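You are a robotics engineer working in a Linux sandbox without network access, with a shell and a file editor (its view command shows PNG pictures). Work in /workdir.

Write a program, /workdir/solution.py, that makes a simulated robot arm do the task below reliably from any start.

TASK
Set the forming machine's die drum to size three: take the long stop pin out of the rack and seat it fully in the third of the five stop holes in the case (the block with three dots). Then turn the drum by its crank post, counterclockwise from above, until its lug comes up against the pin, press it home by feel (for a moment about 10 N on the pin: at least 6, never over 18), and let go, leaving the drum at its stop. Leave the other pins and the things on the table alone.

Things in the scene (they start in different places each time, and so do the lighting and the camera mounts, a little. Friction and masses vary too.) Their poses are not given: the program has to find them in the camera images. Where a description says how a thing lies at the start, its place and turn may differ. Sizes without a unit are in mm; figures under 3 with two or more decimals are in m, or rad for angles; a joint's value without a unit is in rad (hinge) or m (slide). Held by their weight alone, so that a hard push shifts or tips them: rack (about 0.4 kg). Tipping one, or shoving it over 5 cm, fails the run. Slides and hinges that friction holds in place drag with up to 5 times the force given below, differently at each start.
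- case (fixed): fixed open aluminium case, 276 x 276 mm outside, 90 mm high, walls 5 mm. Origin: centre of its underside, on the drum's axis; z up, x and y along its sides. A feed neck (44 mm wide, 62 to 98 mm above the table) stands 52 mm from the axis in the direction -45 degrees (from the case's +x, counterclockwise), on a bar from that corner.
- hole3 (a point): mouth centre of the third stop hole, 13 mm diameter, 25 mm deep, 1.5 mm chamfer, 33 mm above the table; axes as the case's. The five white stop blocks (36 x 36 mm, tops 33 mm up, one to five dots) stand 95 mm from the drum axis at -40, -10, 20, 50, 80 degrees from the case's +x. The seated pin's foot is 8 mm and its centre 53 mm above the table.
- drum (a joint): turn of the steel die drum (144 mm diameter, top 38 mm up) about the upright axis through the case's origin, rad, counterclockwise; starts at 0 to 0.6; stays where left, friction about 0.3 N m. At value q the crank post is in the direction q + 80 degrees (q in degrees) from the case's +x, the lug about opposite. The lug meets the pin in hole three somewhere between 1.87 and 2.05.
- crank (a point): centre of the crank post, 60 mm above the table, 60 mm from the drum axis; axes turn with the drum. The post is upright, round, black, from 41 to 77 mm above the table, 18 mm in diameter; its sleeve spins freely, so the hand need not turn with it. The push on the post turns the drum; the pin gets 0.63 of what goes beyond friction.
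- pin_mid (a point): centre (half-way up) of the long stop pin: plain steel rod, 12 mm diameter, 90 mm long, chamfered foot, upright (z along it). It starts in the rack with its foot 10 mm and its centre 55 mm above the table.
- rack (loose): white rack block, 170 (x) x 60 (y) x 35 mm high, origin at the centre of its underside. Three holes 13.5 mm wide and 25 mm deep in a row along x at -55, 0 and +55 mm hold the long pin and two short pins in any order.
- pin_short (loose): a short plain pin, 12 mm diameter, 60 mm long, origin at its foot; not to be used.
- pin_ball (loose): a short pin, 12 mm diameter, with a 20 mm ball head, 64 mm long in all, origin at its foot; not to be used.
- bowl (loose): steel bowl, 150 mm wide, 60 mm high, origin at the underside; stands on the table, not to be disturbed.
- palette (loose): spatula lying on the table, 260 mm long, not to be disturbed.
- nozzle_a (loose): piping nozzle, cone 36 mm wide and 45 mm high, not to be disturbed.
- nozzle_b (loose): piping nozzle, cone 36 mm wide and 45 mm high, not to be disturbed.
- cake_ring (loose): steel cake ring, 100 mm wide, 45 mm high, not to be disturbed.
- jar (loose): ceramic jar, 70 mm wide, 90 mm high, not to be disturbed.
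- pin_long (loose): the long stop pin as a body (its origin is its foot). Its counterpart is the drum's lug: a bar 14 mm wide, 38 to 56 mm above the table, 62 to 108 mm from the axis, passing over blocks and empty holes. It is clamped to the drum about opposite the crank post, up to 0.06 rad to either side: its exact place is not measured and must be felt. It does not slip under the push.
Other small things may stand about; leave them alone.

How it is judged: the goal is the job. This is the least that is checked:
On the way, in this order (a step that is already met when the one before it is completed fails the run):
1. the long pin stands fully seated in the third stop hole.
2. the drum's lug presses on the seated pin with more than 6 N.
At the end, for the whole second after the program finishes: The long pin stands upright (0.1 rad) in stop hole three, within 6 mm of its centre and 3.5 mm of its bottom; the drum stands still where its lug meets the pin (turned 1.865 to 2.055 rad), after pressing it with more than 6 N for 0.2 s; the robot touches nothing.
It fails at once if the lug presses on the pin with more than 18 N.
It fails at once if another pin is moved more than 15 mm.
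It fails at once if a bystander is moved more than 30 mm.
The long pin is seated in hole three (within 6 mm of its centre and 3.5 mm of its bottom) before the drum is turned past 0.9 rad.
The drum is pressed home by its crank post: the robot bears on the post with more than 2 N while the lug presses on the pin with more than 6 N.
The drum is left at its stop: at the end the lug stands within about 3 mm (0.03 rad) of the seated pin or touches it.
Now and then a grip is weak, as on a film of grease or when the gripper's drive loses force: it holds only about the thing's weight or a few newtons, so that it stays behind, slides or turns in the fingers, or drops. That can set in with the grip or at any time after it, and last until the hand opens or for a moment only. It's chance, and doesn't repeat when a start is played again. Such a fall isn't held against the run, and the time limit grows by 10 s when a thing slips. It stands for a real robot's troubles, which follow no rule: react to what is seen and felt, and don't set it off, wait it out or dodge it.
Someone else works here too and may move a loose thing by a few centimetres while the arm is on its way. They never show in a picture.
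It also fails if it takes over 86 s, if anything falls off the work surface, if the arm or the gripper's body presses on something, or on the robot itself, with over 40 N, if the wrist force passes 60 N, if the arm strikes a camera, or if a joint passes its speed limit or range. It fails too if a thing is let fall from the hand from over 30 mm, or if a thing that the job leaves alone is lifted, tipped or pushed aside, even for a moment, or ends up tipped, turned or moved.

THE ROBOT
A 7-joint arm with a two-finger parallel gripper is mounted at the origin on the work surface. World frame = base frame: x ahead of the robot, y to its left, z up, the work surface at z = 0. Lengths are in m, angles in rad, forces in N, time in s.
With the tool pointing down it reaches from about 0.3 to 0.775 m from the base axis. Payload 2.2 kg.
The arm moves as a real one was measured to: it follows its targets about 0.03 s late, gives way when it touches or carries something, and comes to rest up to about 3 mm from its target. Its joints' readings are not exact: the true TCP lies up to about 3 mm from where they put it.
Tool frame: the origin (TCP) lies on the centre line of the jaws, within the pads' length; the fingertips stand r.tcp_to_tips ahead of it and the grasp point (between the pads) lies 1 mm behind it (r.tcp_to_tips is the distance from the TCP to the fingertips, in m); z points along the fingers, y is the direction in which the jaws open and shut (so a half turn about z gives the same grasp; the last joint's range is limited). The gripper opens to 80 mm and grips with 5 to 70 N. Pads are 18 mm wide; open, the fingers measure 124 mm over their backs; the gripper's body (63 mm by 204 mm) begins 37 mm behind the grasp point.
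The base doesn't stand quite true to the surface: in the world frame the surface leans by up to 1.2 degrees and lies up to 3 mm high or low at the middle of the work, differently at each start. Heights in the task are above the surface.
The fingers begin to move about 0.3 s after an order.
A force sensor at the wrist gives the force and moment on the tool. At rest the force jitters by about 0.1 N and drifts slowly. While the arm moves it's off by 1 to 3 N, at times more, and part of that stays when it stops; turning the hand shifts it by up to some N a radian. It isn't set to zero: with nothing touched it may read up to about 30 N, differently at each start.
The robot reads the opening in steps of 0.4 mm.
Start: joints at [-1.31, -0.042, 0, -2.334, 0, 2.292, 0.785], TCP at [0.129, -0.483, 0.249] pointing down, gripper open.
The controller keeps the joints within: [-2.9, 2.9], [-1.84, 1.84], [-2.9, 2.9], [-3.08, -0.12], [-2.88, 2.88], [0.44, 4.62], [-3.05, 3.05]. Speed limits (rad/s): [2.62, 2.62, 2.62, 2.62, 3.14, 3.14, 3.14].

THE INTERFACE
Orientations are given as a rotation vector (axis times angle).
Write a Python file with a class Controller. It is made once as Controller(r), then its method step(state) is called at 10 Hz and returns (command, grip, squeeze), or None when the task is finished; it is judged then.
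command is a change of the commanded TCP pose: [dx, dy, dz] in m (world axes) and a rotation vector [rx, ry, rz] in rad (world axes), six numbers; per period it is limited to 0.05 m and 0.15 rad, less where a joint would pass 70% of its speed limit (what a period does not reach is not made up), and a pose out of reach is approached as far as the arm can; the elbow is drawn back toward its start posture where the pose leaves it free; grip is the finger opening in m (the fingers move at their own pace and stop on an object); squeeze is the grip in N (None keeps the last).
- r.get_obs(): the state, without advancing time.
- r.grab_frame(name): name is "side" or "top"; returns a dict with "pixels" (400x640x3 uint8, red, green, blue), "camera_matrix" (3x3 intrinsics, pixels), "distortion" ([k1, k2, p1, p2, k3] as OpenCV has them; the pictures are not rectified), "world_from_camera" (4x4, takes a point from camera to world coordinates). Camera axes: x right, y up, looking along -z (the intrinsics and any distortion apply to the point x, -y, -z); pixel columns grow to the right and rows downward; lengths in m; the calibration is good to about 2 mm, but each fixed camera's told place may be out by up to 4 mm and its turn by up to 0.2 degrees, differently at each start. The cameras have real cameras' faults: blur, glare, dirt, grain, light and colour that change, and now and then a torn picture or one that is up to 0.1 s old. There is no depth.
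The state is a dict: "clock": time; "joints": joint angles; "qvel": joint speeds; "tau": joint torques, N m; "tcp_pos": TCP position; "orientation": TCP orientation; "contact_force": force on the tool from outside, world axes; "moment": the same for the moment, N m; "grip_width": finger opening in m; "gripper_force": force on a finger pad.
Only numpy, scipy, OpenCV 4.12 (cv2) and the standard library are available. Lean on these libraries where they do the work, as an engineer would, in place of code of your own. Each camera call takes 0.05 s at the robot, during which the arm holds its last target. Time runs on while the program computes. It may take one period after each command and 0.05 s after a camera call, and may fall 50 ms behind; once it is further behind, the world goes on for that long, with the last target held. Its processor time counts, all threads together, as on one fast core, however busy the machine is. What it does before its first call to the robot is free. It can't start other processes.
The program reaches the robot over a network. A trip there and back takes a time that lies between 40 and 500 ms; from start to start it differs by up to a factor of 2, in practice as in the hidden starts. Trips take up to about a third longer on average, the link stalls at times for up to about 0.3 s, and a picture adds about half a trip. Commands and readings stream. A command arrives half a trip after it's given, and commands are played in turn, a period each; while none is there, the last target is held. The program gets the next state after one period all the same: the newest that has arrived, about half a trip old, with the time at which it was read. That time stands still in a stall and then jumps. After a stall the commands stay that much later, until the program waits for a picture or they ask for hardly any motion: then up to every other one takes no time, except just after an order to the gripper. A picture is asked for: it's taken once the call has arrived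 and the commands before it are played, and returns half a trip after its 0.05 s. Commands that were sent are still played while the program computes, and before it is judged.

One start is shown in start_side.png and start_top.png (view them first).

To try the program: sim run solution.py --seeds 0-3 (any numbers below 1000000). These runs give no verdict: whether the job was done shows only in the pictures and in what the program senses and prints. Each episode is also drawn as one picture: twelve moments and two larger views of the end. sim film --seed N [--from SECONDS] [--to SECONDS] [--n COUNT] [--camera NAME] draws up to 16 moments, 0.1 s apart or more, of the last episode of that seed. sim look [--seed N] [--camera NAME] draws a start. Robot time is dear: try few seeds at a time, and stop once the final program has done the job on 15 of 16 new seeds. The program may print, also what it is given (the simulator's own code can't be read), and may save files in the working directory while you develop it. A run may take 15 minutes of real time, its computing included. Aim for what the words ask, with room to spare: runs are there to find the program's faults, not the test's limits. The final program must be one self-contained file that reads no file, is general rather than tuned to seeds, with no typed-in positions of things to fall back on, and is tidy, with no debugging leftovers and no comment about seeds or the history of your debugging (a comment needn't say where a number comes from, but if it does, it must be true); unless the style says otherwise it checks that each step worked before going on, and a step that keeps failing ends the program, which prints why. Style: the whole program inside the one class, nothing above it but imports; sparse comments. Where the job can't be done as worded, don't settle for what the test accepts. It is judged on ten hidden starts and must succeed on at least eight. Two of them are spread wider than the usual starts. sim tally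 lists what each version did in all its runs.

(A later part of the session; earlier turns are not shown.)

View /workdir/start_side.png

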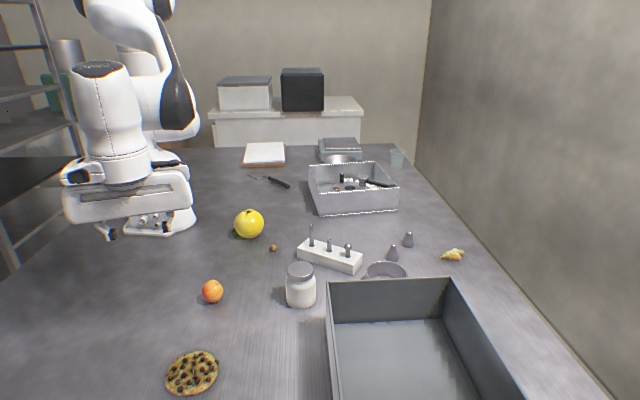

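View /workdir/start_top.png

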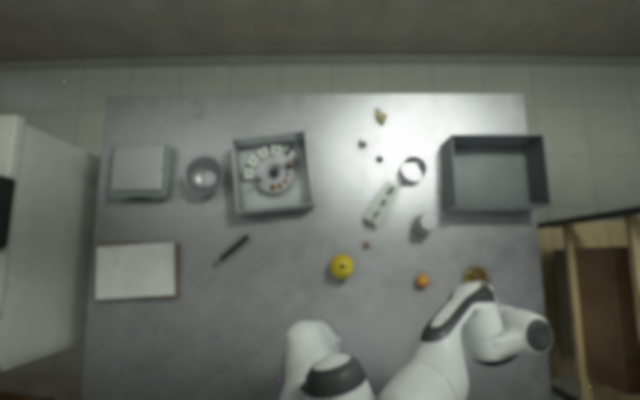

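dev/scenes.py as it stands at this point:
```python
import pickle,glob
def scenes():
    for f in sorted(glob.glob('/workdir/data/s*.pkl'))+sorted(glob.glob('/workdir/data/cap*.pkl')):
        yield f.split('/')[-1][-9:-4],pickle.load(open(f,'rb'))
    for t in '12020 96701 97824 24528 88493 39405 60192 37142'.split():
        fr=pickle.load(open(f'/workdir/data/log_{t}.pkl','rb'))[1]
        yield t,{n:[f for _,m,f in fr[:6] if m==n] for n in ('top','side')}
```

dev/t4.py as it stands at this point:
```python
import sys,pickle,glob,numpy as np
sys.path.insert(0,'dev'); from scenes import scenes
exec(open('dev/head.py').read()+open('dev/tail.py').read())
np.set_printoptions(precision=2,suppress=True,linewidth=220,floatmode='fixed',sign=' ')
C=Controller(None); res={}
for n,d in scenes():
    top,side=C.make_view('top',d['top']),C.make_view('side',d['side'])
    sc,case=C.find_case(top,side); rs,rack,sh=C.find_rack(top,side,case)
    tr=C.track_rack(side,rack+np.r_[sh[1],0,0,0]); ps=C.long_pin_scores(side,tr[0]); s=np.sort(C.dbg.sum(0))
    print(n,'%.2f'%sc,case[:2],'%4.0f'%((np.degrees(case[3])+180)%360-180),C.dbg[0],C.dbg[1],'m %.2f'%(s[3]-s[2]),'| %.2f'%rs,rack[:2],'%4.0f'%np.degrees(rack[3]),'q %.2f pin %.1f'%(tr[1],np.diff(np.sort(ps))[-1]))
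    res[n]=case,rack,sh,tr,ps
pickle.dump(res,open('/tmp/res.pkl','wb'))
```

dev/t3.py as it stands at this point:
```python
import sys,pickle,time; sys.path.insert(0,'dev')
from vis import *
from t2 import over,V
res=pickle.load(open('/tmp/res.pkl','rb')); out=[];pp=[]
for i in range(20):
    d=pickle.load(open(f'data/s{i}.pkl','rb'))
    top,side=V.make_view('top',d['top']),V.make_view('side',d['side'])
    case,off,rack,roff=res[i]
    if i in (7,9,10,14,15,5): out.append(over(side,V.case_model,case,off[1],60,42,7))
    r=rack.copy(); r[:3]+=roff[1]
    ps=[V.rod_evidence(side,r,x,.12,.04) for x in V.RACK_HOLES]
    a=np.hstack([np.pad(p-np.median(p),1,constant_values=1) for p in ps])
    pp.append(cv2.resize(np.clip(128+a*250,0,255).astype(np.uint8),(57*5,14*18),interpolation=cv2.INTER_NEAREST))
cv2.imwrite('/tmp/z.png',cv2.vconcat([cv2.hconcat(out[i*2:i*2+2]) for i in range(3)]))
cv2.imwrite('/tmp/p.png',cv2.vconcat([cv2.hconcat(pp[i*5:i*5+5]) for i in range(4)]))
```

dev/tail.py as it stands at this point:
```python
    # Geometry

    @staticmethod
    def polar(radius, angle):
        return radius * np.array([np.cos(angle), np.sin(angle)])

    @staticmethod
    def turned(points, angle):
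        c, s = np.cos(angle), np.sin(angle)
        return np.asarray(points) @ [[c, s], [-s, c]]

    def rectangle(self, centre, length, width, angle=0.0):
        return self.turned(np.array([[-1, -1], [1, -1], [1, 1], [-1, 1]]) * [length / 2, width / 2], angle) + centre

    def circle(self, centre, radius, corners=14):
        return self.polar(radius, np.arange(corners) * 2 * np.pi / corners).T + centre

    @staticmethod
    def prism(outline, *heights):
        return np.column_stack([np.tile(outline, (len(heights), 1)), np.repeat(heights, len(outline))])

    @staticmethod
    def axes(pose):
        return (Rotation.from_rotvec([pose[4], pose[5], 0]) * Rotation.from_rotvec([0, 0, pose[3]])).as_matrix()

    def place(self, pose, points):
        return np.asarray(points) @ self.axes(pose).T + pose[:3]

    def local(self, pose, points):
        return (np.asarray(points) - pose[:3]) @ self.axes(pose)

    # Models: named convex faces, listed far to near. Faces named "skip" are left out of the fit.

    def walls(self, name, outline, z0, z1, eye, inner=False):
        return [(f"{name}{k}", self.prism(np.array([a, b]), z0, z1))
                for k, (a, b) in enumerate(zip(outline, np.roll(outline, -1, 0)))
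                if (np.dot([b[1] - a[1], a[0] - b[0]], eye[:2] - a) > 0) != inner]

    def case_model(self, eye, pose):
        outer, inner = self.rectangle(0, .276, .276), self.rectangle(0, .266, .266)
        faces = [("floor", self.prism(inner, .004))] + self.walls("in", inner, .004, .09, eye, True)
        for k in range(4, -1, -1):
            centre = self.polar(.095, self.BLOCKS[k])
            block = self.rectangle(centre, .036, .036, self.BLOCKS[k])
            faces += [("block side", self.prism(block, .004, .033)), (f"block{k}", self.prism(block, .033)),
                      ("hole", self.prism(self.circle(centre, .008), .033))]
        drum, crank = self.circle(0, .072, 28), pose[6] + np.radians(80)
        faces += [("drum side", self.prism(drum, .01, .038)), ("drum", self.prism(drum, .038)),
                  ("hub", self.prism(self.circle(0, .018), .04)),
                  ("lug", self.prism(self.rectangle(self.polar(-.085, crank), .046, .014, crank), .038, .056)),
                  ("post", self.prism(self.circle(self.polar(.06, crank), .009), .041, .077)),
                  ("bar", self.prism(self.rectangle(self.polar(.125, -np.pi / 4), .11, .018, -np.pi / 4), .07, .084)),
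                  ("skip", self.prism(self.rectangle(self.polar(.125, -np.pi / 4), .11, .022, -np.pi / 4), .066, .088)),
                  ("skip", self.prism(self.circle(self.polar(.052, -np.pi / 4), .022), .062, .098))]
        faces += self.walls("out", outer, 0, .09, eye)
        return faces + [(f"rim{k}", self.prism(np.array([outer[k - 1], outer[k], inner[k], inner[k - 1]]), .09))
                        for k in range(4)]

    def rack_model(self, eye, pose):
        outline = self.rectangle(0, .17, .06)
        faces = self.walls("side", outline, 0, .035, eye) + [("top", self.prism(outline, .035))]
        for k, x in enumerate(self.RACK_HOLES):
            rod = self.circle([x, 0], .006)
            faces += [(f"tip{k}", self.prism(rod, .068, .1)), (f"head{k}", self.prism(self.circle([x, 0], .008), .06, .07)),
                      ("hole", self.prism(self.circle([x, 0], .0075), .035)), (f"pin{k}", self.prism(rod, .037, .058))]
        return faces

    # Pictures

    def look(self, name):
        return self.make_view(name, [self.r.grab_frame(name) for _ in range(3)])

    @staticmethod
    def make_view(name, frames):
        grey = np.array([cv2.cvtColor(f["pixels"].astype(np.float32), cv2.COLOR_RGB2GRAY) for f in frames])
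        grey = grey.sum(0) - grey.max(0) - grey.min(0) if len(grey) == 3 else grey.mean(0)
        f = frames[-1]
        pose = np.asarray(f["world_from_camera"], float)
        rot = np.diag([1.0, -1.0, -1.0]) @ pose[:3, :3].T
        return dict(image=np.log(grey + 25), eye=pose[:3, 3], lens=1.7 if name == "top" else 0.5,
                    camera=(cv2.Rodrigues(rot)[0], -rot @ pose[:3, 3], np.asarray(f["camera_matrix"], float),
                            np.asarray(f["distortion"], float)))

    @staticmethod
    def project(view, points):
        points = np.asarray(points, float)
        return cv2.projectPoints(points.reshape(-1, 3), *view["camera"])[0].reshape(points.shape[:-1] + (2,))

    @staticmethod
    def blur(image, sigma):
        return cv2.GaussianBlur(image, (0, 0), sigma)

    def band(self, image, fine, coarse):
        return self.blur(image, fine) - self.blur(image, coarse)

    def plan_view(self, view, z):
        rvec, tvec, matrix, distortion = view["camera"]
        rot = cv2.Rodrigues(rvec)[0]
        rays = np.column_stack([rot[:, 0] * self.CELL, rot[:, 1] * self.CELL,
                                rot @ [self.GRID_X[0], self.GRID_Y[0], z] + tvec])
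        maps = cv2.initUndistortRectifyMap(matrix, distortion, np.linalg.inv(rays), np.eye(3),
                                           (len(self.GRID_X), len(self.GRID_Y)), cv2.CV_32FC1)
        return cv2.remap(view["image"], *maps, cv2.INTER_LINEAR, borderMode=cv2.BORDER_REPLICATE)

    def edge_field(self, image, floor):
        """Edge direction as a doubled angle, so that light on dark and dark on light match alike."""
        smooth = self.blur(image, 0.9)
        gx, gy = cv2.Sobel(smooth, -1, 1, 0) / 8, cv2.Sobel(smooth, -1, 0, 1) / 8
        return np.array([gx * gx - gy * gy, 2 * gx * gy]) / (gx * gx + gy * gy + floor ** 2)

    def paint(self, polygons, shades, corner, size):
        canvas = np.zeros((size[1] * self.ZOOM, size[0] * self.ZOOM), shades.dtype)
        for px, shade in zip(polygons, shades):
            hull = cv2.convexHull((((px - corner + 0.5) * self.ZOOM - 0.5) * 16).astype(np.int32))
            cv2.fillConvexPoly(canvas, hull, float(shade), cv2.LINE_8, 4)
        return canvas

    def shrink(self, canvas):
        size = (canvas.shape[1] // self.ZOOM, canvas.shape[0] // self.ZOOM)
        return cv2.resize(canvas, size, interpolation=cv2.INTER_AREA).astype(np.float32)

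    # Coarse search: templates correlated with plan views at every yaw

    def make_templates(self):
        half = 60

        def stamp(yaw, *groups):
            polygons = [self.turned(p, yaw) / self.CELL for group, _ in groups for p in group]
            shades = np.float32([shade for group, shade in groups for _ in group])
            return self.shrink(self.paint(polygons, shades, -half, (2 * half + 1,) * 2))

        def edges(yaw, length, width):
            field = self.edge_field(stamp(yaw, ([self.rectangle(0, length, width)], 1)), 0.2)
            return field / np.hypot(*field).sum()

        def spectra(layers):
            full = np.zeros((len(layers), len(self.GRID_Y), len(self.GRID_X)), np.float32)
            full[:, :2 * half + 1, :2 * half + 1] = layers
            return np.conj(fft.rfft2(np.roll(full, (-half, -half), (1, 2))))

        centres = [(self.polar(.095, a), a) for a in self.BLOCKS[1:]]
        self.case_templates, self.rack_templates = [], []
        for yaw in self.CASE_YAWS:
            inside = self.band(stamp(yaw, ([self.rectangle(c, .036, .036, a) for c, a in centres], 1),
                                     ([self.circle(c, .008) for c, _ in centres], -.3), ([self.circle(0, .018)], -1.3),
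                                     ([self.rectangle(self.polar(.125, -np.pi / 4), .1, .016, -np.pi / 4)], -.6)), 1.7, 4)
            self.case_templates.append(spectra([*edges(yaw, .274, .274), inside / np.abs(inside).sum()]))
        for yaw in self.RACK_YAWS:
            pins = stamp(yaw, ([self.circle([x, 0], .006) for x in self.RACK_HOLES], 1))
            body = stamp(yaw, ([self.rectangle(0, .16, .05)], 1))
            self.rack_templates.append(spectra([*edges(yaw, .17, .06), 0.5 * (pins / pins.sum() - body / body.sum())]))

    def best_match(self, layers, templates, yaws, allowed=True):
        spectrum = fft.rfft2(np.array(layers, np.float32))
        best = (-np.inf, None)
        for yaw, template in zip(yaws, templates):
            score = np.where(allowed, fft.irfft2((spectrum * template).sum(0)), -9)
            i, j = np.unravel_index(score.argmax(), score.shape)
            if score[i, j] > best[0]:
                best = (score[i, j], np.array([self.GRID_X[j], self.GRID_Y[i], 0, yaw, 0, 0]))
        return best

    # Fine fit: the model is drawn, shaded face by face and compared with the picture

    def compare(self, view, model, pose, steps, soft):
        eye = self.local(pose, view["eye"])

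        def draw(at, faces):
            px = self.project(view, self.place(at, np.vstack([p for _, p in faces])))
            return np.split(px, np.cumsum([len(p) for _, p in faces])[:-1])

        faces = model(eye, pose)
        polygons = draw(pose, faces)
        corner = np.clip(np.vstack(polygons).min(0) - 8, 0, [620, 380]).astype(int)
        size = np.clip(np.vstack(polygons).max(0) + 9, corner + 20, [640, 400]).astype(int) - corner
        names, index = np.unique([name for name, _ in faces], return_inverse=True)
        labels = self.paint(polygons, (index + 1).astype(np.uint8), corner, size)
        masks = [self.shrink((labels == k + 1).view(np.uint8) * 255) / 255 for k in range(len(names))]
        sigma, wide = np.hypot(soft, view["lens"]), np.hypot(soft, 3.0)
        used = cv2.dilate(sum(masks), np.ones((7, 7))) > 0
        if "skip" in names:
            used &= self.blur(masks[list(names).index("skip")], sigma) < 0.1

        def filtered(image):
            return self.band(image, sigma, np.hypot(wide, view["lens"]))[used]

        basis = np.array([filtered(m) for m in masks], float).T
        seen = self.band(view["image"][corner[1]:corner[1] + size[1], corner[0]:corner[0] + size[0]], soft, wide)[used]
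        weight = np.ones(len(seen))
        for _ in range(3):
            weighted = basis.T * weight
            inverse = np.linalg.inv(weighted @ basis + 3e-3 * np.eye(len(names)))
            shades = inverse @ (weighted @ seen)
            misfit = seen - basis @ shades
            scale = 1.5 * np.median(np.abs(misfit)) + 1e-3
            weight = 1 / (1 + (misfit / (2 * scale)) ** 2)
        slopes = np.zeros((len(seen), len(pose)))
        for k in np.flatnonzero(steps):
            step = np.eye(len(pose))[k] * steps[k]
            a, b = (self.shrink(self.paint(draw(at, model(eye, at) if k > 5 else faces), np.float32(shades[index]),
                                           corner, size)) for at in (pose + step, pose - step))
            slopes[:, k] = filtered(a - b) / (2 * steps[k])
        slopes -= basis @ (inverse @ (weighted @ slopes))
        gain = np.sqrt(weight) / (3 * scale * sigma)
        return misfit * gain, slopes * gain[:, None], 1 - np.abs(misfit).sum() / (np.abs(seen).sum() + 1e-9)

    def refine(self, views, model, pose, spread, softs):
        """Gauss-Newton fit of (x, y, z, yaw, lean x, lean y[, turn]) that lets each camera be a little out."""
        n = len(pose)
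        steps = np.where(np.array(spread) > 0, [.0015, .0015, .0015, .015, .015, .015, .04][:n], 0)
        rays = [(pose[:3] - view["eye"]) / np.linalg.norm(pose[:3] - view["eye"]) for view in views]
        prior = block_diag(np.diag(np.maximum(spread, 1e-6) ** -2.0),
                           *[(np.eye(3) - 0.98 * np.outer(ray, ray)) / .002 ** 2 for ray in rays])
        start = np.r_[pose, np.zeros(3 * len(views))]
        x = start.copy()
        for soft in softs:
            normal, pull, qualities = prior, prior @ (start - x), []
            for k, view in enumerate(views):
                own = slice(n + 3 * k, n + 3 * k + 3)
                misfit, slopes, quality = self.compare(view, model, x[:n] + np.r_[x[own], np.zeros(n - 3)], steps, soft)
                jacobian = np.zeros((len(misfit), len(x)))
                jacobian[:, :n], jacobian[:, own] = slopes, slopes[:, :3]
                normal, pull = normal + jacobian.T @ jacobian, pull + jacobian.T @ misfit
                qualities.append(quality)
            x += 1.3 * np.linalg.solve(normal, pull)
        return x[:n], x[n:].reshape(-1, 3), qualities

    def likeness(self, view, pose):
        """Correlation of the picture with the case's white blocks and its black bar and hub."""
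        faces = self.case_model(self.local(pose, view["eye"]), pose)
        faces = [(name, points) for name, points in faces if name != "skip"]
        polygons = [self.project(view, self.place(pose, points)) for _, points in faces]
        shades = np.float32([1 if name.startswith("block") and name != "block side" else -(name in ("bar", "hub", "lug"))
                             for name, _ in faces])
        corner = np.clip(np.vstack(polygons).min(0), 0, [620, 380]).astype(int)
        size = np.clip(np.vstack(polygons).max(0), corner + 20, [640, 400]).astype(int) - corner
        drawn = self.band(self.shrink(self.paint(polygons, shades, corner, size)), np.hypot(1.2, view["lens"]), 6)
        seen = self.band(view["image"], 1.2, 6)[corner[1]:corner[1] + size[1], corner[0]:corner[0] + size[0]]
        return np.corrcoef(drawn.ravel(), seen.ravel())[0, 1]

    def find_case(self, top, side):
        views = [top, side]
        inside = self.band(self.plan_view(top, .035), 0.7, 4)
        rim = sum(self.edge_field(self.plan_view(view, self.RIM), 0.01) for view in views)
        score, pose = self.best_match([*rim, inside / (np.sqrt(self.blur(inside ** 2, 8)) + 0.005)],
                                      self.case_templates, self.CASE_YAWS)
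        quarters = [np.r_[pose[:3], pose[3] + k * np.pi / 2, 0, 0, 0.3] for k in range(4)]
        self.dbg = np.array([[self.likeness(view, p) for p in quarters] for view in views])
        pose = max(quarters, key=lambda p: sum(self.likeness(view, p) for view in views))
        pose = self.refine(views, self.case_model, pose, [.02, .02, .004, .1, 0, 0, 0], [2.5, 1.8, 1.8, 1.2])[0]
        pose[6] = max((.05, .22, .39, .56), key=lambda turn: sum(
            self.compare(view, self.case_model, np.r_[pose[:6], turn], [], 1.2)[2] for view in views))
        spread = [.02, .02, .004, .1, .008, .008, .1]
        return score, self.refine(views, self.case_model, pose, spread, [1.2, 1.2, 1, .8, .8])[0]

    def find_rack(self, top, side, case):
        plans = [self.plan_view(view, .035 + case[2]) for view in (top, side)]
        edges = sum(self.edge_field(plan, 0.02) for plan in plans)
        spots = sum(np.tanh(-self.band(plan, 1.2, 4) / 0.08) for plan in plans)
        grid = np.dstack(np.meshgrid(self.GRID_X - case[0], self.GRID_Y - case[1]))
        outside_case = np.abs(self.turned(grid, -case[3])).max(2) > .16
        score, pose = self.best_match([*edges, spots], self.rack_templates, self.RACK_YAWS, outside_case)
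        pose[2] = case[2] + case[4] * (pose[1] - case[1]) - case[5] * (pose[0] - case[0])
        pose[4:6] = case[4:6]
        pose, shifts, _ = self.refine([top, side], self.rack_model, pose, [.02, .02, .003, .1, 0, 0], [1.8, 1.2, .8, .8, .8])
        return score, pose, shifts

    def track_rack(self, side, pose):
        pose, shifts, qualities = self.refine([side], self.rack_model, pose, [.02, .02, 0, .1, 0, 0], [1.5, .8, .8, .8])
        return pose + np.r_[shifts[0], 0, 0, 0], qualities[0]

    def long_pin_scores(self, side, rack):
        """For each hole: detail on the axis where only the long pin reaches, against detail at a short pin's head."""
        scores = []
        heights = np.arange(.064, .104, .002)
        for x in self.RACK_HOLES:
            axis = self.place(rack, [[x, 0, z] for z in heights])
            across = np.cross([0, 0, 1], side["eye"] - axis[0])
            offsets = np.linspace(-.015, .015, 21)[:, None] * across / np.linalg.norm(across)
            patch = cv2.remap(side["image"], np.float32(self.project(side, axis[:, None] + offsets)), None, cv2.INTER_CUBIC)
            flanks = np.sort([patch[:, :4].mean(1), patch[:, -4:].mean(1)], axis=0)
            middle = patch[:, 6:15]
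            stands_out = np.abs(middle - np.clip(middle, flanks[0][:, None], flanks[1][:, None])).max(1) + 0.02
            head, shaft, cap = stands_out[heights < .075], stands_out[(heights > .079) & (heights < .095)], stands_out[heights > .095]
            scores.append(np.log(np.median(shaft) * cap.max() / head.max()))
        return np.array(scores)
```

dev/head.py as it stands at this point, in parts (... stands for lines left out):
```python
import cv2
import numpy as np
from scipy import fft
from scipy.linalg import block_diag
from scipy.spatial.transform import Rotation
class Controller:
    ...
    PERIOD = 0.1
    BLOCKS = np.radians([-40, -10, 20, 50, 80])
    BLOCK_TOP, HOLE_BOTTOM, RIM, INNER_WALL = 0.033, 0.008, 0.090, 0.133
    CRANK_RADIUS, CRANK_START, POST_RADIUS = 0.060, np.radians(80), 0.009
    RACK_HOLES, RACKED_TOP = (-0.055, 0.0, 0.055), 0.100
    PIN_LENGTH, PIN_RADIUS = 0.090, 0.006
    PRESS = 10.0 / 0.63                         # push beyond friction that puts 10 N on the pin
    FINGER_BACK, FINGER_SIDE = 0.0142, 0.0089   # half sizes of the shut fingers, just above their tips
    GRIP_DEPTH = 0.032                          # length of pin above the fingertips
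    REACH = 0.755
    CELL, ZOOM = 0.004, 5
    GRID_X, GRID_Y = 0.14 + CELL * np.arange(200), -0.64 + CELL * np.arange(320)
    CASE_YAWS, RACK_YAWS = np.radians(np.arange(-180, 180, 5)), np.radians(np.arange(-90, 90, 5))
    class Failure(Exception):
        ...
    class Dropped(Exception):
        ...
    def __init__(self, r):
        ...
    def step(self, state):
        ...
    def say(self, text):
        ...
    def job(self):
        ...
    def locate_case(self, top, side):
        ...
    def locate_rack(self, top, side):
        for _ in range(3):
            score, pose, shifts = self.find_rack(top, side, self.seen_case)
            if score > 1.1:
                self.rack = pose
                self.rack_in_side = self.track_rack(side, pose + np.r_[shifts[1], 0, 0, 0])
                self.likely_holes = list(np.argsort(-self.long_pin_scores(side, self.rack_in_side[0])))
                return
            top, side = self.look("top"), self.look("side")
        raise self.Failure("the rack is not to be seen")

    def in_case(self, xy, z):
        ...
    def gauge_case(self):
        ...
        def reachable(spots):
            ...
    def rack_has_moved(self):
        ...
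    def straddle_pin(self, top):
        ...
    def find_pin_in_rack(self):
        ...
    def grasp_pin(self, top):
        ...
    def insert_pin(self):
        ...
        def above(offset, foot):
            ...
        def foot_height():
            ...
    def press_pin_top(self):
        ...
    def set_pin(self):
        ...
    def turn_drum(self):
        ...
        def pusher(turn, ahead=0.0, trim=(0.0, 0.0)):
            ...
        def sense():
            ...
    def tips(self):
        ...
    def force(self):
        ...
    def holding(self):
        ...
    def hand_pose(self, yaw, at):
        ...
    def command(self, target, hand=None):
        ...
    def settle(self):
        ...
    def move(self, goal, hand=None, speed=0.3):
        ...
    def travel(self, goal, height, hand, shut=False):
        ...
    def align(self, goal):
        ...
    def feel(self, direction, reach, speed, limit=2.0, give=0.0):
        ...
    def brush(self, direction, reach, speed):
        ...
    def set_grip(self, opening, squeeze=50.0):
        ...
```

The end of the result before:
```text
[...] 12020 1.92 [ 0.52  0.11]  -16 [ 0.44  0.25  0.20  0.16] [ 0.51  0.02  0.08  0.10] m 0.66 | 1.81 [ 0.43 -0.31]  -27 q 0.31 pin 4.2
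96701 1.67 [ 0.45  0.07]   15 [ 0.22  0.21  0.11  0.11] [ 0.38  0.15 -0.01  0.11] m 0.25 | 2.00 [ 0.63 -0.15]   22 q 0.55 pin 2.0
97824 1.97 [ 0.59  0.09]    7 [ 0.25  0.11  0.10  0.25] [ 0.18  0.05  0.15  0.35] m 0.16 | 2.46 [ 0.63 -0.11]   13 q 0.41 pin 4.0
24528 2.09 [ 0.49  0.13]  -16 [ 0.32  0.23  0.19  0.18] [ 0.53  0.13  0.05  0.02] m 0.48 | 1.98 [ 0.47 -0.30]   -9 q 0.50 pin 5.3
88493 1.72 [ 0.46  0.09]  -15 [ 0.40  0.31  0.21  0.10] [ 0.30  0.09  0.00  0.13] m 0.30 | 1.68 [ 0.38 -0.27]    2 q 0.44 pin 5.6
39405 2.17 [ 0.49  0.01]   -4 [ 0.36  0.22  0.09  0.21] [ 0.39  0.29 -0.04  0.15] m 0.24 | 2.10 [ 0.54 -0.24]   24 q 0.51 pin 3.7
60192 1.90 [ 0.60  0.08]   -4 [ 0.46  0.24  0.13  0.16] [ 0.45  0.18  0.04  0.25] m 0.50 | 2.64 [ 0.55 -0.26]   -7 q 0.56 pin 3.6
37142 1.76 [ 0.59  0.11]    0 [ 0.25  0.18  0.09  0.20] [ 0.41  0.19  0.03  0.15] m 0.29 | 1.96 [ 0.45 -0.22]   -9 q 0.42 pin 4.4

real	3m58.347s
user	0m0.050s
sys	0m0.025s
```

```bash
cd /workdir; cat > dev/t5.py <<'E'
import sys,pickle,glob,numpy as np
sys.path.insert(0,'dev'); from scenes import scenes
exec(open('dev/head.py').read()+open('dev/tail.py').read())
C=Controller.__new__(Controller); res=pickle.load(open('/tmp/res.pkl','rb'))
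g=np.arange(-150,150,1.)/1000; X,Y=np.meshgrid(g,-g); P=np.dstack([X,Y,X*0+.038])
A=[];B=[];ims=[]
for n,d in scenes():
    case=res[n][0].copy(); v=C.make_view('top',d['top']); rgb=np.mean([f['pixels'] for f in d['top']],0).astype(np.float32)
    w=lambda c: cv2.remap(rgb,C.project(v,C.place(c,P[::2,::2])).astype(np.float32),None,cv2.INTER_CUBIC)
    a=w(case)
    if n in ('_7409','14187','97824','s3','11243','12563','_6463','11959'):
        s=np.mean([f['pixels'] for f in d['side']],0); u=C.project(C.make_view('side',d['side']),case[:3]+[0,0,.05]).astype(int)
        f=lambda x: cv2.resize(cv2.normalize(x,None,0,255,cv2.NORM_MINMAX).astype(np.uint8)[:,:,::-1],(380,380),interpolation=cv2.INTER_CUBIC)
        ims.append(cv2.hconcat([f(a),f(s[u[1]-55:u[1]+55,u[0]-55:u[0]+55])]))
    if n in ('_7409','14187'): continue
    A.append(np.log(a+25)); case[3]+=case[6]; B.append(np.log(w(case)+25))
A=np.mean(A,0);B=np.mean(B,0)
f=lambda x: cv2.resize(cv2.normalize(x,None,0,255,cv2.NORM_MINMAX).astype(np.uint8),(380,380),interpolation=cv2.INTER_CUBIC)
g3=lambda x: np.dstack([x]*3)
ims+= [cv2.hconcat([f(A)[:,:,::-1],f(B)[:,:,::-1]]),cv2.hconcat([f(g3(A[...,0]-A[...,2])),f(g3(B[...,0]-B[...,2]))])]
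cv2.imwrite('/tmp/z.png',cv2.vconcat([cv2.hconcat(ims[i:i+2]) for i in range(0,10,2)]))
c=B[...,0]-B[...,2]; c-=np.median(c)
for i,j in np.argwhere((c==cv2.dilate(c,np.ones((5,5))))&(c>.3*c.max())): x,y=P[2*i,2*j,:2]; print(np.hypot(x,y),np.degrees(np.arctan2(y,x))%360,c[i,j])
E
python3 dev/t5.py
```

View /tmp/z.png

```text
0.05047771785649585 146.30993247402023 0.20075464
0.050990195135927854 168.6900675259798 0.20286989
0.05126402247190519 200.55604521958347 0.15783596
0.05 233.13010235415598 0.13358974
0.07443117626371358 263.8298249049704 0.17117023
```

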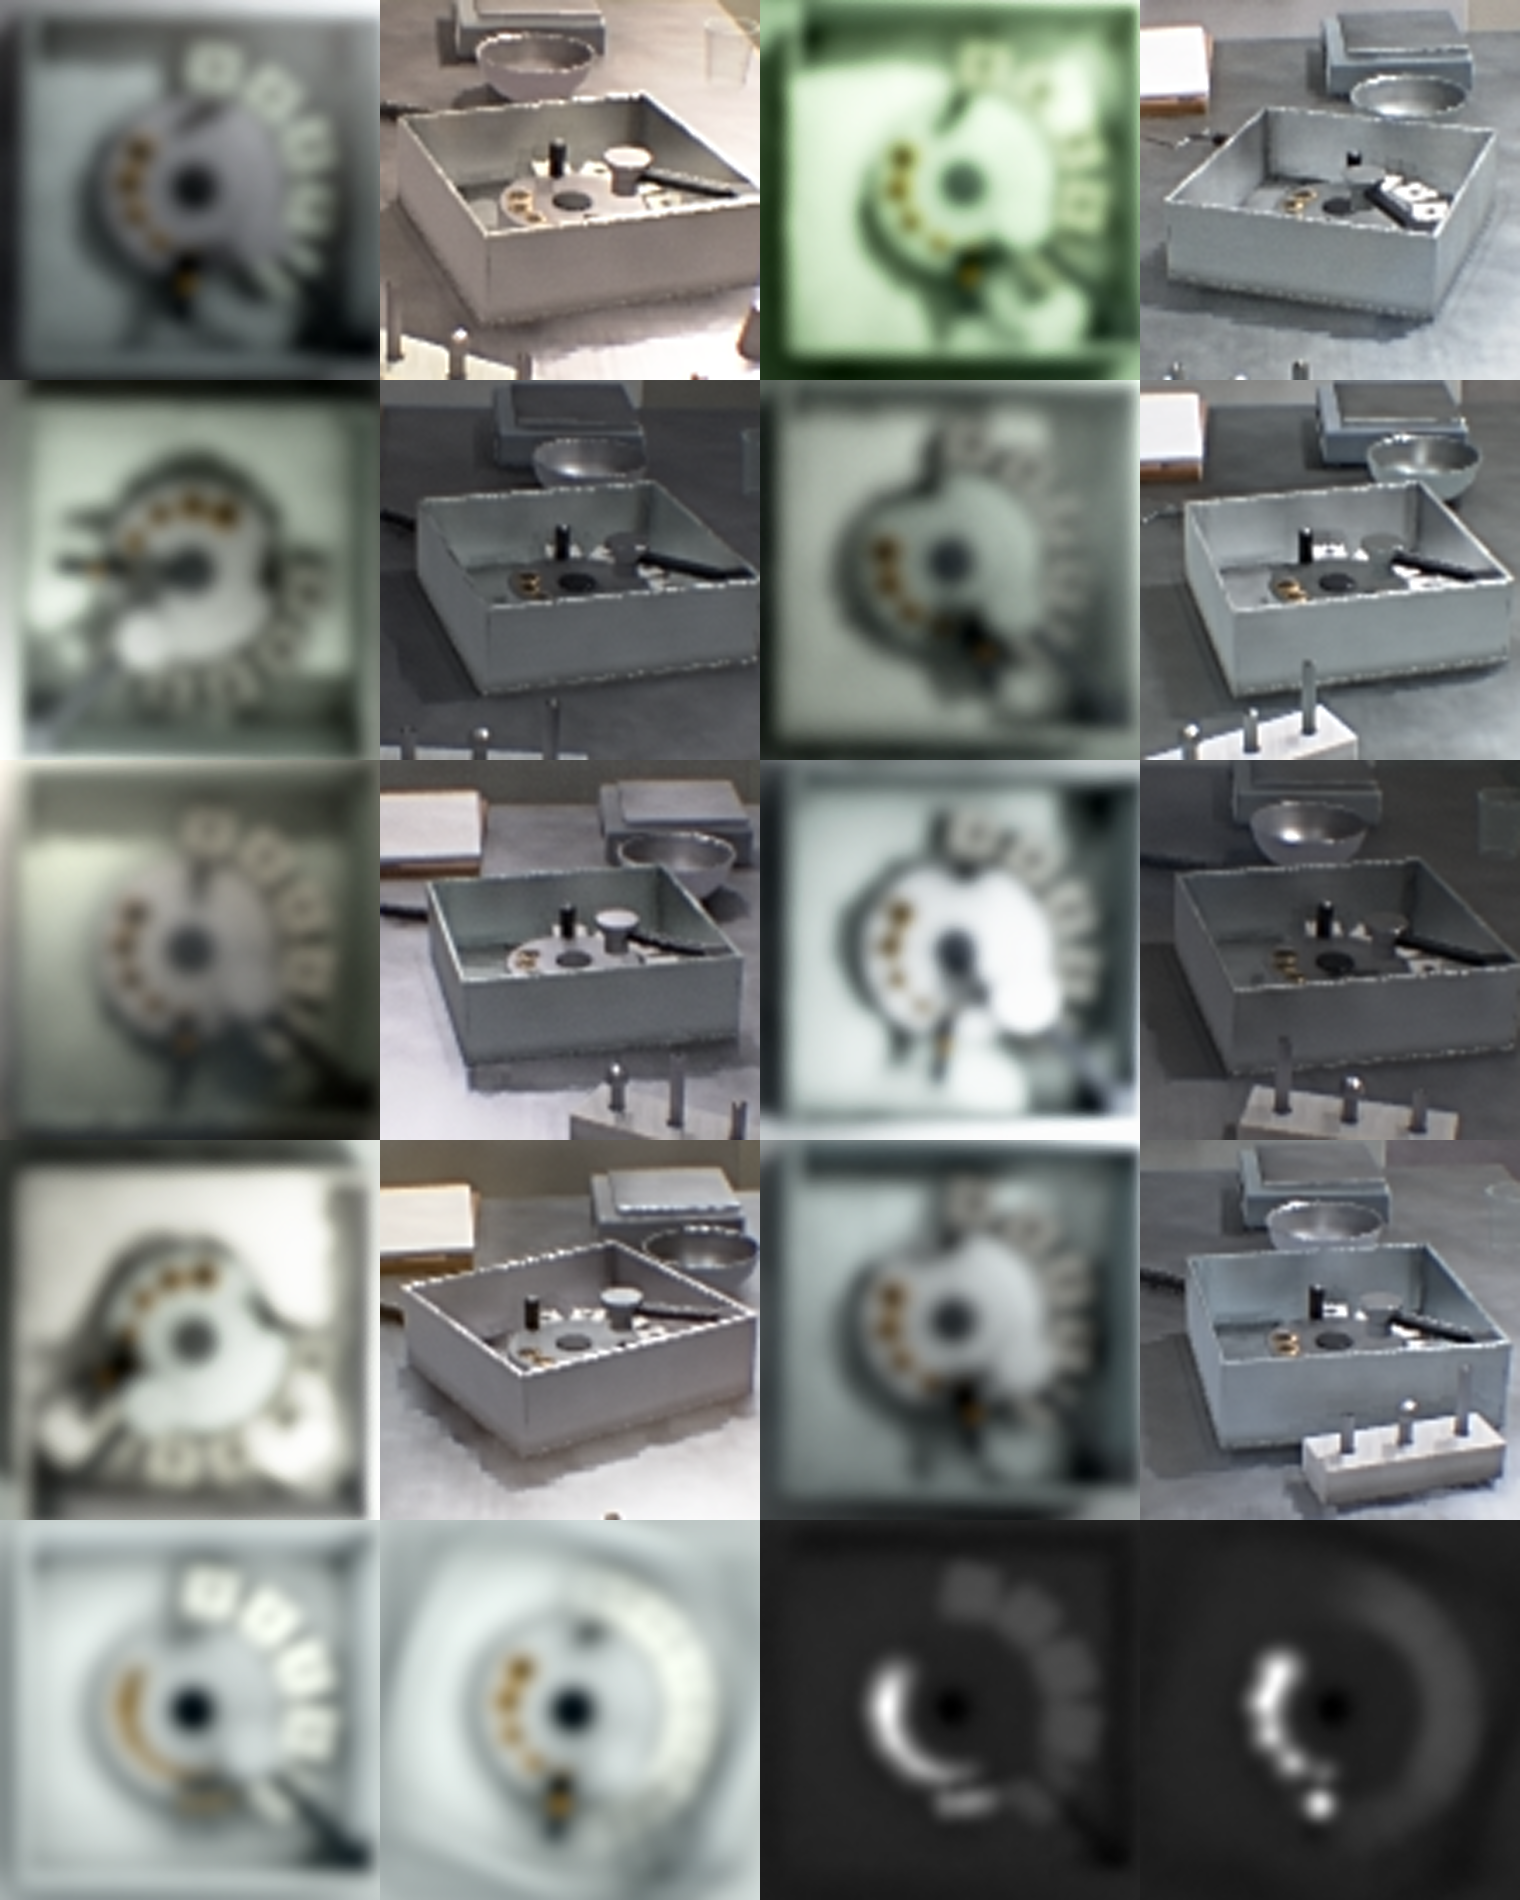

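```bash
cd /workdir; python3 - <<'E'
t=open('/workdir/dev/tail.py').read()
a=t.index("    def likeness"); b=t.index("    def find_case")
t=t[:a]+'''    def brass_on_drum(self, top, pose):
        """How yellow the arc is that the drum's brass dies take up at any starting turn, opposite the stop blocks."""
        arc = self.prism(self.polar(.051, np.radians(np.arange(170, 235, 5))).T, .038)
        px = np.float32(self.project(top, self.place(pose, arc)))[None]
        return cv2.remap(self.blur(top["yellow"], 1.0), px, None, cv2.INTER_LINEAR).mean()

'''+t[b:]
a=t.index("        quarters = "); b=t.index("        pose = self.refine(views, self.case_model, pose, [.02")
t=t[:a]+'''        quarters = [np.r_[pose[:3], pose[3] + k * np.pi / 2, 0, 0, 0.3] for k in range(4)]
        self.dbg = np.array([self.brass_on_drum(top, p) for p in quarters])
        pose = max(quarters, key=lambda quarter: self.brass_on_drum(top, quarter))
'''+t[b:]
a=t.index("    def look(self"); b=t.index("    @staticmethod\n    def project")
t=t[:a]+'''    def look(self, name):
        return self.make_view(name, [self.r.grab_frame(name) for _ in range(3)])

    @staticmethod
    def make_view(name, frames):
        a, b, c = (frame["pixels"] for frame in frames)
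        median = np.float32(np.maximum(np.minimum(a, b), np.minimum(np.maximum(a, b), c))) + 25
        frame = frames[-1]
        pose = np.asarray(frame["world_from_camera"], float)
        rot = np.diag([1.0, -1.0, -1.0]) @ pose[:3, :3].T
        return dict(image=np.log(cv2.cvtColor(median, cv2.COLOR_RGB2GRAY)), yellow=np.log(median[..., 0] / median[..., 2]),
                    eye=pose[:3, 3], lens=1.7 if name == "top" else 0.5,
                    camera=(cv2.Rodrigues(rot)[0], -rot @ pose[:3, 3], np.asarray(frame["camera_matrix"], float),
                            np.asarray(frame["distortion"], float)))

'''+t[b:]
open('/workdir/dev/tail.py','w').write(t)
s=open('dev/t4.py').read().replace("C.dbg.sum(0)","C.dbg").replace("C.dbg[0],C.dbg[1],","C.dbg,")
open('dev/t4.py','w').write(s)
E
OMP_NUM_THREADS=1 python3 dev/t4.py
cat > dev/t6.py <<'E'
import sys,pickle,glob,numpy as np
exec(open('dev/head.py').read()+open('dev/tail.py').read())
np.set_printoptions(precision=2,suppress=True,linewidth=220,floatmode='fixed',sign=' ')
C=Controller.__new__(Controller); rng=np.random.default_rng(0)
for f in sorted(glob.glob('data/log_*.pkl')):
    D=pickle.load(open(f,'rb'))
    if len(D)<4 or len(D[1])<9: continue
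    fr,V=D[1],D[3]; v=C.make_view('side',[f for _,n,f in fr[6:9]]); p0,q0=V['rack_in_side']; H=[[x,0,0] for x in C.RACK_HOLES]; o=[]
    for d in (0,.012,.02,.02,.03,.04,.055):
        a=rng.uniform(0,6.3); p=p0+np.r_[C.polar(d,a if d<.05 else p0[3]),0,0,0,0]; n,q=C.track_rack(v,p)
        o.append('%4.1f/%.2f'%(np.linalg.norm(C.place(n,H)-C.place(p,H),axis=1).max()*1000,q/q0))
    print(f[-9:-4],'  '.join(o))
E
OMP_NUM_THREADS=1 python3 dev/t6.py
```

```text
s0 1.70 [ 0.50  0.22]   11 [ 0.05 -0.09 -0.11 -0.09] m 0.13 | 2.38 [ 0.60 -0.19]    4 q 0.62 pin 4.2
s1 1.82 [ 0.57  0.19]  -26 [ 0.03 -0.06 -0.07 -0.06] m 0.09 | 2.39 [ 0.60 -0.10]   -7 q 0.49 pin 3.4
s10 1.71 [ 0.60  0.06]  -24 [ 0.13 -0.04 -0.07 -0.06] m 0.17 | 2.57 [ 0.42 -0.27]   17 q 0.53 pin 5.0
s11 1.55 [ 0.49  0.12]  -23 [ 0.05 -0.02 -0.03 -0.04] m 0.07 | 1.91 [ 0.56 -0.20]   39 q 0.40 pin 1.5
s12 2.07 [ 0.43 -0.01]  -12 [ 0.17  0.02  0.00  0.03] m 0.14 | 1.74 [ 0.45 -0.35]  -26 q 0.35 pin 4.9
s13 1.82 [ 0.58  0.11]   -5 [ 0.09  0.01 -0.02 -0.03] m 0.08 | 2.07 [ 0.47 -0.18]    4 q 0.46 pin 4.4
s14 1.79 [ 0.45  0.05]  -18 [ 0.13 -0.01 -0.06 -0.05] m 0.13 | 2.25 [ 0.41 -0.23]  -15 q 0.57 pin 4.6
s15 1.98 [ 0.50  0.07]  -26 [ 0.13  0.03 -0.00  0.01] m 0.10 | 1.53 [ 0.60 -0.22]   14 q 0.52 pin 2.3
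s16 2.19 [ 0.56  0.12]   -2 [ 0.21  0.05  0.03  0.03] m 0.15 | 2.33 [ 0.64 -0.15]   20 q 0.64 pin 4.7
s17 2.24 [ 0.53  0.05]   -0 [ 0.16 -0.02 -0.05 -0.02] m 0.18 | 2.71 [ 0.50 -0.17]  -11 q 0.56 pin 3.2
s18 1.55 [ 0.54  0.16]   -7 [ 0.17  0.01 -0.04 -0.05] m 0.16 | 1.77 [ 0.47 -0.27]  -30 q 0.59 pin 4.3
s19 2.07 [ 0.50  0.12]   -3 [ 0.17  0.04  0.00  0.00] m 0.13 | 2.01 [ 0.40 -0.30]    1 q 0.61 pin 0.7
s2 2.27 [ 0.50  0.09]  -23 [ 0.19  0.02  0.01  0.06] m 0.13 | 2.17 [ 0.51 -0.33]  -30 q 0.43 pin 7.8
s3 2.15 [ 0.60  0.02]   15 [ 0.10 -0.01 -0.02  0.02] m 0.08 | 2.66 [ 0.47 -0.27]  -31 q 0.43 pin 0.8
s4 1.86 [ 0.47  0.12]   12 [ 0.15  0.00 -0.02 -0.00] m 0.14 | 2.70 [ 0.47 -0.21]   16 q 0.54 pin 2.8
s5 2.32 [ 0.47  0.02]    3 [ 0.01 -0.14 -0.17 -0.12] m 0.13 | 2.19 [ 0.40 -0.29]   23 q 0.39 pin 4.4
s6 1.83 [ 0.51  0.17]  -13 [ 0.13  0.03 -0.01 -0.01] m 0.10 | 1.88 [ 0.50 -0.37]  -14 q 0.21 pin 3.9
s7 1.67 [ 0.53  0.22]    7 [ 0.17  0.06  0.02  0.03] m 0.12 | 2.15 [ 0.56 -0.19]    1 q 0.47 pin 4.2
s8 1.71 [ 0.61  0.07]    9 [ 0.10 -0.01 -0.04 -0.04] m 0.10 | 2.06 [ 0.48 -0.24]    1 q 0.36 pin 3.5
s9 1.98 [ 0.51  0.02]    0 [ 0.11  0.02 -0.02 -0.03] m 0.09 | 1.76 [ 0.48 -0.30]   13 q 0.34 pin 4.0
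_5430 1.93 [ 0.55  0.20]    2 [ 0.22  0.09  0.02  0.02] m 0.13 | 2.09 [ 0.40 -0.33]   -3 q 0.53 pin 2.4
_5424 1.91 [ 0.58  0.15]  -11 [ 0.13  0.01 -0.01 -0.00] m 0.12 | 2.45 [ 0.54 -0.22]   15 q 0.60 pin 5.4
_5422 2.04 [ 0.50  0.24]    4 [ 0.24  0.10  0.05  0.05] m 0.14 | 2.66 [ 0.50 -0.15]   -1 q 0.53 pin 4.0
_5429 1.55 [ 0.57  0.22]   26 [ 0.09 -0.03 -0.07 -0.06] m 0.13 | 1.55 [ 0.56 -0.19]  -15 q 0.68 pin 4.6
_6463 1.77 [ 0.50  0.12]  -22 [ 0.04  0.01  0.04  0.12] m 0.07 | 2.15 [ 0.40 -0.26]  -28 q 0.52 pin 4.5
_6433 2.05 [ 0.55  0.07]   -7 [ 0.20  0.03  0.01  0.02] m 0.17 | 1.63 [ 0.42 -0.23]   18 q 0.46 pin 2.8
_6683 1.89 [ 0.48  0.07]   10 [ 0.12  0.03  0.00  0.01] m 0.10 | 2.19 [ 0.51 -0.31]   -0 q 0.50 pin 4.8
_6687 1.78 [ 0.57  0.10]   32 [ 0.10  0.00 -0.03 -0.02] m 0.10 | 2.32 [ 0.49 -0.23]   -4 q 0.44 pin 0.7
_7409 1.47 [ 0.58  0.10]   14 [ 0.01  0.01  0.02  0.11] m 0.08 | 2.34 [ 0.48 -0.24]   -5 q 0.57 pin 4.8
_7442 1.89 [ 0.45  0.13]  -15 [ 0.11 -0.02 -0.05 -0.04] m 0.14 | 1.54 [ 0.39 -0.29]   19 q 0.42 pin 2.1
_7807 1.79 [ 0.59  0.12]   -4 [ 0.12  0.00 -0.00  0.01] m 0.11 | 1.73 [ 0.58 -0.17]   21 q 0.56 pin 1.7
_8327 1.81 [ 0.47  0.16]  -17 [ 0.23  0.07  0.04  0.05] m 0.15 | 2.16 [ 0.49 -0.33]  -32 q 0.40 pin 4.8
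_8539 1.82 [ 0.53  0.11]   -9 [ 0.08 -0.02 -0.02  0.02] m 0.06 | 2.68 [ 0.49 -0.23]    7 q 0.52 pin 3.7
_8545 1.84 [ 0.53  0.15]    9 [ 0.14 -0.01 -0.03 -0.02] m 0.15 | 2.04 [ 0.59 -0.35]   11 q 0.38 pin 1.0
_8848 2.24 [ 0.53 -0.00]  -20 [ 0.17  0.07  0.04  0.05] m 0.09 | 2.29 [ 0.55 -0.25]  -19 q 0.41 pin 3.1
_9598 1.86 [ 0.48  0.09]   33 [ 0.06 -0.03 -0.02  0.01] m 0.05 | 2.43 [ 0.57 -0.20]   20 q 0.50 pin 4.3
_9698 1.82 [ 0.49  0.20]   27 [ 0.14  0.00 -0.01 -0.01] m 0.14 | 1.71 [ 0.44 -0.32]  -17 q 0.47 pin 3.7
_9674 2.23 [ 0.58  0.07]  -12 [ 0.06 -0.03 -0.03 -0.04] m 0.08 | 2.35 [ 0.43 -0.14]    0 q 0.38 pin 5.8
10074 1.96 [ 0.55  0.24]  -22 [ 0.11  0.03  0.01  0.01] m 0.08 | 1.59 [ 0.43 -0.31]   22 q 0.45 pin 5.8
10544 1.97 [ 0.57  0.19]   -3 [ 0.14  0.02 -0.00 -0.00] m 0.12 | 2.14 [ 0.43 -0.29]   12 q 0.56 pin 4.6
10826 1.62 [ 0.55  0.02]   -4 [ 0.13  0.00 -0.01 -0.02] m 0.13 | 1.88 [ 0.52 -0.26]   -6 q 0.36 pin 5.0
10852 1.80 [ 0.55  0.11]  -37 [ 0.11  0.01  0.00  0.03] m 0.08 | 2.82 [ 0.49 -0.32]   11 q 0.57 pin 2.5
11243 1.86 [ 0.50  0.09]   12 [ 0.01 -0.01 -0.01  0.12] m 0.11 | 2.69 [ 0.41 -0.21]   28 q 0.48 pin 3.4
11695 2.19 [ 0.46  0.04]   -9 [ 0.13 -0.03 -0.04 -0.00] m 0.13 | 1.98 [ 0.52 -0.34]   -6 q 0.39 pin 3.4
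11924 1.76 [ 0.60  0.21]   33 [ 0.15  0.04  0.01  0.01] m 0.11 | 1.72 [ 0.55 -0.14]  -18 q 0.67 pin 3.3
11959 1.82 [ 0.47  0.15]   11 [ 0.06  0.01  0.03  0.03] m 0.03 | 2.24 [ 0.54 -0.17]  -31 q 0.36 pin 1.9
12599 1.62 [ 0.57  0.05]   -3 [ 0.04 -0.03 -0.03 -0.02] m 0.06 | 1.99 [ 0.56 -0.19]  -32 q 0.46 pin 2.5
12563 1.83 [ 0.60  0.05]   11 [ 0.04 -0.02 -0.00 -0.00] m 0.04 | 1.95 [ 0.57 -0.23]  -16 q 0.52 pin 2.4
13094 1.71 [ 0.58  0.13]   11 [ 0.09 -0.04 -0.05  0.01] m 0.08 | 2.51 [ 0.47 -0.16]    6 q 0.52 pin 1.1
13178 2.28 [ 0.46  0.04]    9 [ 0.10 -0.05 -0.07 -0.05] m 0.15 | 2.30 [ 0.54 -0.36]  -18 q 0.30 pin 5.0
13638 2.32 [ 0.59 -0.02]   -1 [ 0.15  0.02 -0.04 -0.03] m 0.13 | 2.25 [ 0.40 -0.33]  -37 q 0.49 pin 0.5
13641 1.83 [ 0.56  0.13]   -8 [ 0.12 -0.05 -0.05 -0.01] m 0.13 | 2.17 [ 0.53 -0.31]    2 q 0.53 pin 0.7
14187 2.01 [ 0.47  0.16]   29 [ 0.06  0.00  0.01  0.13] m 0.07 | 2.04 [ 0.48 -0.28]  -13 q 0.62 pin 6.6
14538 1.63 [ 0.55  0.14]   22 [ 0.07 -0.03 -0.06 -0.05] m 0.09 | 2.03 [ 0.52 -0.27]   17 q 0.54 pin 4.9
14854 2.10 [ 0.54  0.06]    6 [ 0.08 -0.02 -0.02 -0.02] m 0.10 | 2.15 [ 0.43 -0.27]    0 q 0.52 pin 4.8
14867 2.15 [ 0.56  0.12]   37 [ 0.14 -0.00 -0.04  0.00] m 0.14 | 2.18 [ 0.43 -0.19]   20 q 0.55 pin 5.0
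15462 2.20 [ 0.45  0.07]   -5 [ 0.11 -0.00 -0.05 -0.05] m 0.11 | 2.31 [ 0.65 -0.20]   22 q 0.53 pin 5.5
15568 1.67 [ 0.60  0.09]  -14 [ 0.02  0.00  0.02  0.11] m 0.09 | 2.73 [ 0.39 -0.30]  -17 q 0.56 pin 3.7
16080 2.01 [ 0.46  0.03]    1 [ 0.08 -0.02 -0.07 -0.04] m 0.10 | 2.20 [ 0.56 -0.32]  -32 q 0.36 pin 3.4
16085 1.89 [ 0.51  0.20]  -25 [ 0.30  0.14  0.07  0.07] m 0.15 | 2.40 [ 0.64 -0.18]   18 q 0.62 pin 3.2
12020 1.92 [ 0.52  0.11]  -16 [-0.01 -0.12 -0.14 -0.13] m 0.11 | 1.81 [ 0.43 -0.31]  -27 q 0.31 pin 4.2
96701 1.67 [ 0.45  0.07]   15 [ 0.15  0.03  0.01  0.06] m 0.09 | 2.01 [ 0.63 -0.15]   22 q 0.55 pin 1.9
97824 1.97 [ 0.59  0.09]    7 [ 0.01 -0.03 -0.01  0.10] m 0.09 | 2.46 [ 0.63 -0.11]   13 q 0.41 pin 4.0
24528 2.09 [ 0.49  0.13]  -16 [ 0.18  0.08  0.01  0.02] m 0.10 | 1.99 [ 0.47 -0.30]   -9 q 0.50 pin 5.3
88493 1.72 [ 0.46  0.09]  -15 [ 0.17  0.09  0.08  0.08] m 0.08 | 1.67 [ 0.38 -0.27]    2 q 0.44 pin 5.7
39405 2.17 [ 0.49  0.01]   -4 [ 0.13 -0.01 -0.02 -0.00] m 0.14 | 2.10 [ 0.53 -0.24]   24 q 0.51 pin 3.8
60192 1.90 [ 0.60  0.08]   -4 [ 0.00 -0.11 -0.17 -0.17] m 0.11 | 2.64 [ 0.55 -0.26]   -7 q 0.56 pin 3.6
37142 1.76 [ 0.59  0.11]    0 [ 0.18  0.07  0.01  0.01] m 0.11 | 1.98 [ 0.45 -0.22]   -9 q 0.42 pin 4.3
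01714  0.1/0.96  16.4/0.95  15.2/0.29  11.6/0.26   3.5/0.20  16.0/0.23   6.6/0.43
04407  0.3/0.97  12.2/0.82   5.5/0.19   2.7/0.16   8.7/0.17   9.0/0.22   2.4/0.34
04758  0.7/0.85  14.2/0.82   8.1/0.29   8.2/0.29  19.3/0.22   7.6/0.07   1.0/0.49
09724  1.9/1.17  16.2/1.14   3.7/0.26   3.5/0.26   7.1/0.24   7.7/0.21   6.3/0.39
12020  0.6/1.15  13.5/0.92   9.5/0.22  11.3/0.24   4.6/0.08   7.5/0.27   2.2/0.69
16722  0.5/0.93   1.8/0.46  18.8/0.45  13.9/0.50   8.0/0.10  21.5/0.28   4.6/0.45
17937  0.1/0.98  14.2/0.97   8.6/0.28   8.9/0.24   9.7/0.30   9.3/-0.00   1.9/0.48
24528  0.4/0.86  14.8/0.78   5.1/0.12  13.4/0.33  13.6/0.11  10.5/0.09   2.2/0.36
28728  0.6/0.98  15.3/0.98  25.1/0.85  14.7/0.24  10.1/0.12  23.4/0.46   3.5/0.34
37142  0.2/0.98  14.9/0.97  18.6/0.33  20.7/0.63   3.2/0.25   1.6/0.13   3.5/0.39
39161  0.6/0.98  13.5/0.50  14.3/0.35  14.6/0.50   7.9/0.22   4.7/0.07   2.1/0.64
39405  0.9/0.97  12.5/0.35  16.3/0.14   4.9/0.27  15.8/0.11  10.3/0.20   2.3/0.35
39551  0.5/0.95  13.0/0.52   7.6/0.28   4.1/0.29   1.1/0.16   7.3/0.32   1.5/0.23
55004  0.3/0.92   3.3/0.35  12.7/0.14  10.5/0.34   7.5/0.13   3.0/0.07   2.4/0.42
59428  1.4/1.31  13.2/1.24   7.4/0.16   3.4/0.28  10.7/0.32   5.6/0.40   3.0/0.58
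60192  1.6/0.79  11.7/0.71   2.5/0.14   9.2/0.08   9.9/0.19   6.3/0.19   1.8/0.18
64072  0.2/1.00  12.4/1.00  26.4/0.95   7.2/0.34  11.3/0.13   5.0/0.19   2.2/0.31
68167  0.3/0.96  14.9/0.95  14.3/0.29   7.7/0.29  13.0/0.26  19.5/0.50   3.5/0.36
88493  0.5/1.09  15.6/1.08  16.5/0.36  23.4/0.71  18.1/0.25  15.2/0.20   1.7/0.60
89551  0.1/1.01  15.3/0.91   7.8/0.22   9.2/0.16  10.2/0.16  10.6/0.14   4.0/0.33
96701  1.3/0.50   5.0/0.13  12.3/0.27  15.3/0.14   2.9/0.15  20.4/0.11   5.6/0.29
97046  0.2/0.79  13.1/0.78   8.4/0.11  11.0/0.23   8.1/0.09   7.8/0.07   1.1/0.32
97824  0.1/1.06  17.0/1.08   5.1/0.33  18.3/0.36  17.8/0.27  11.2/0.36   2.3/0.32
```

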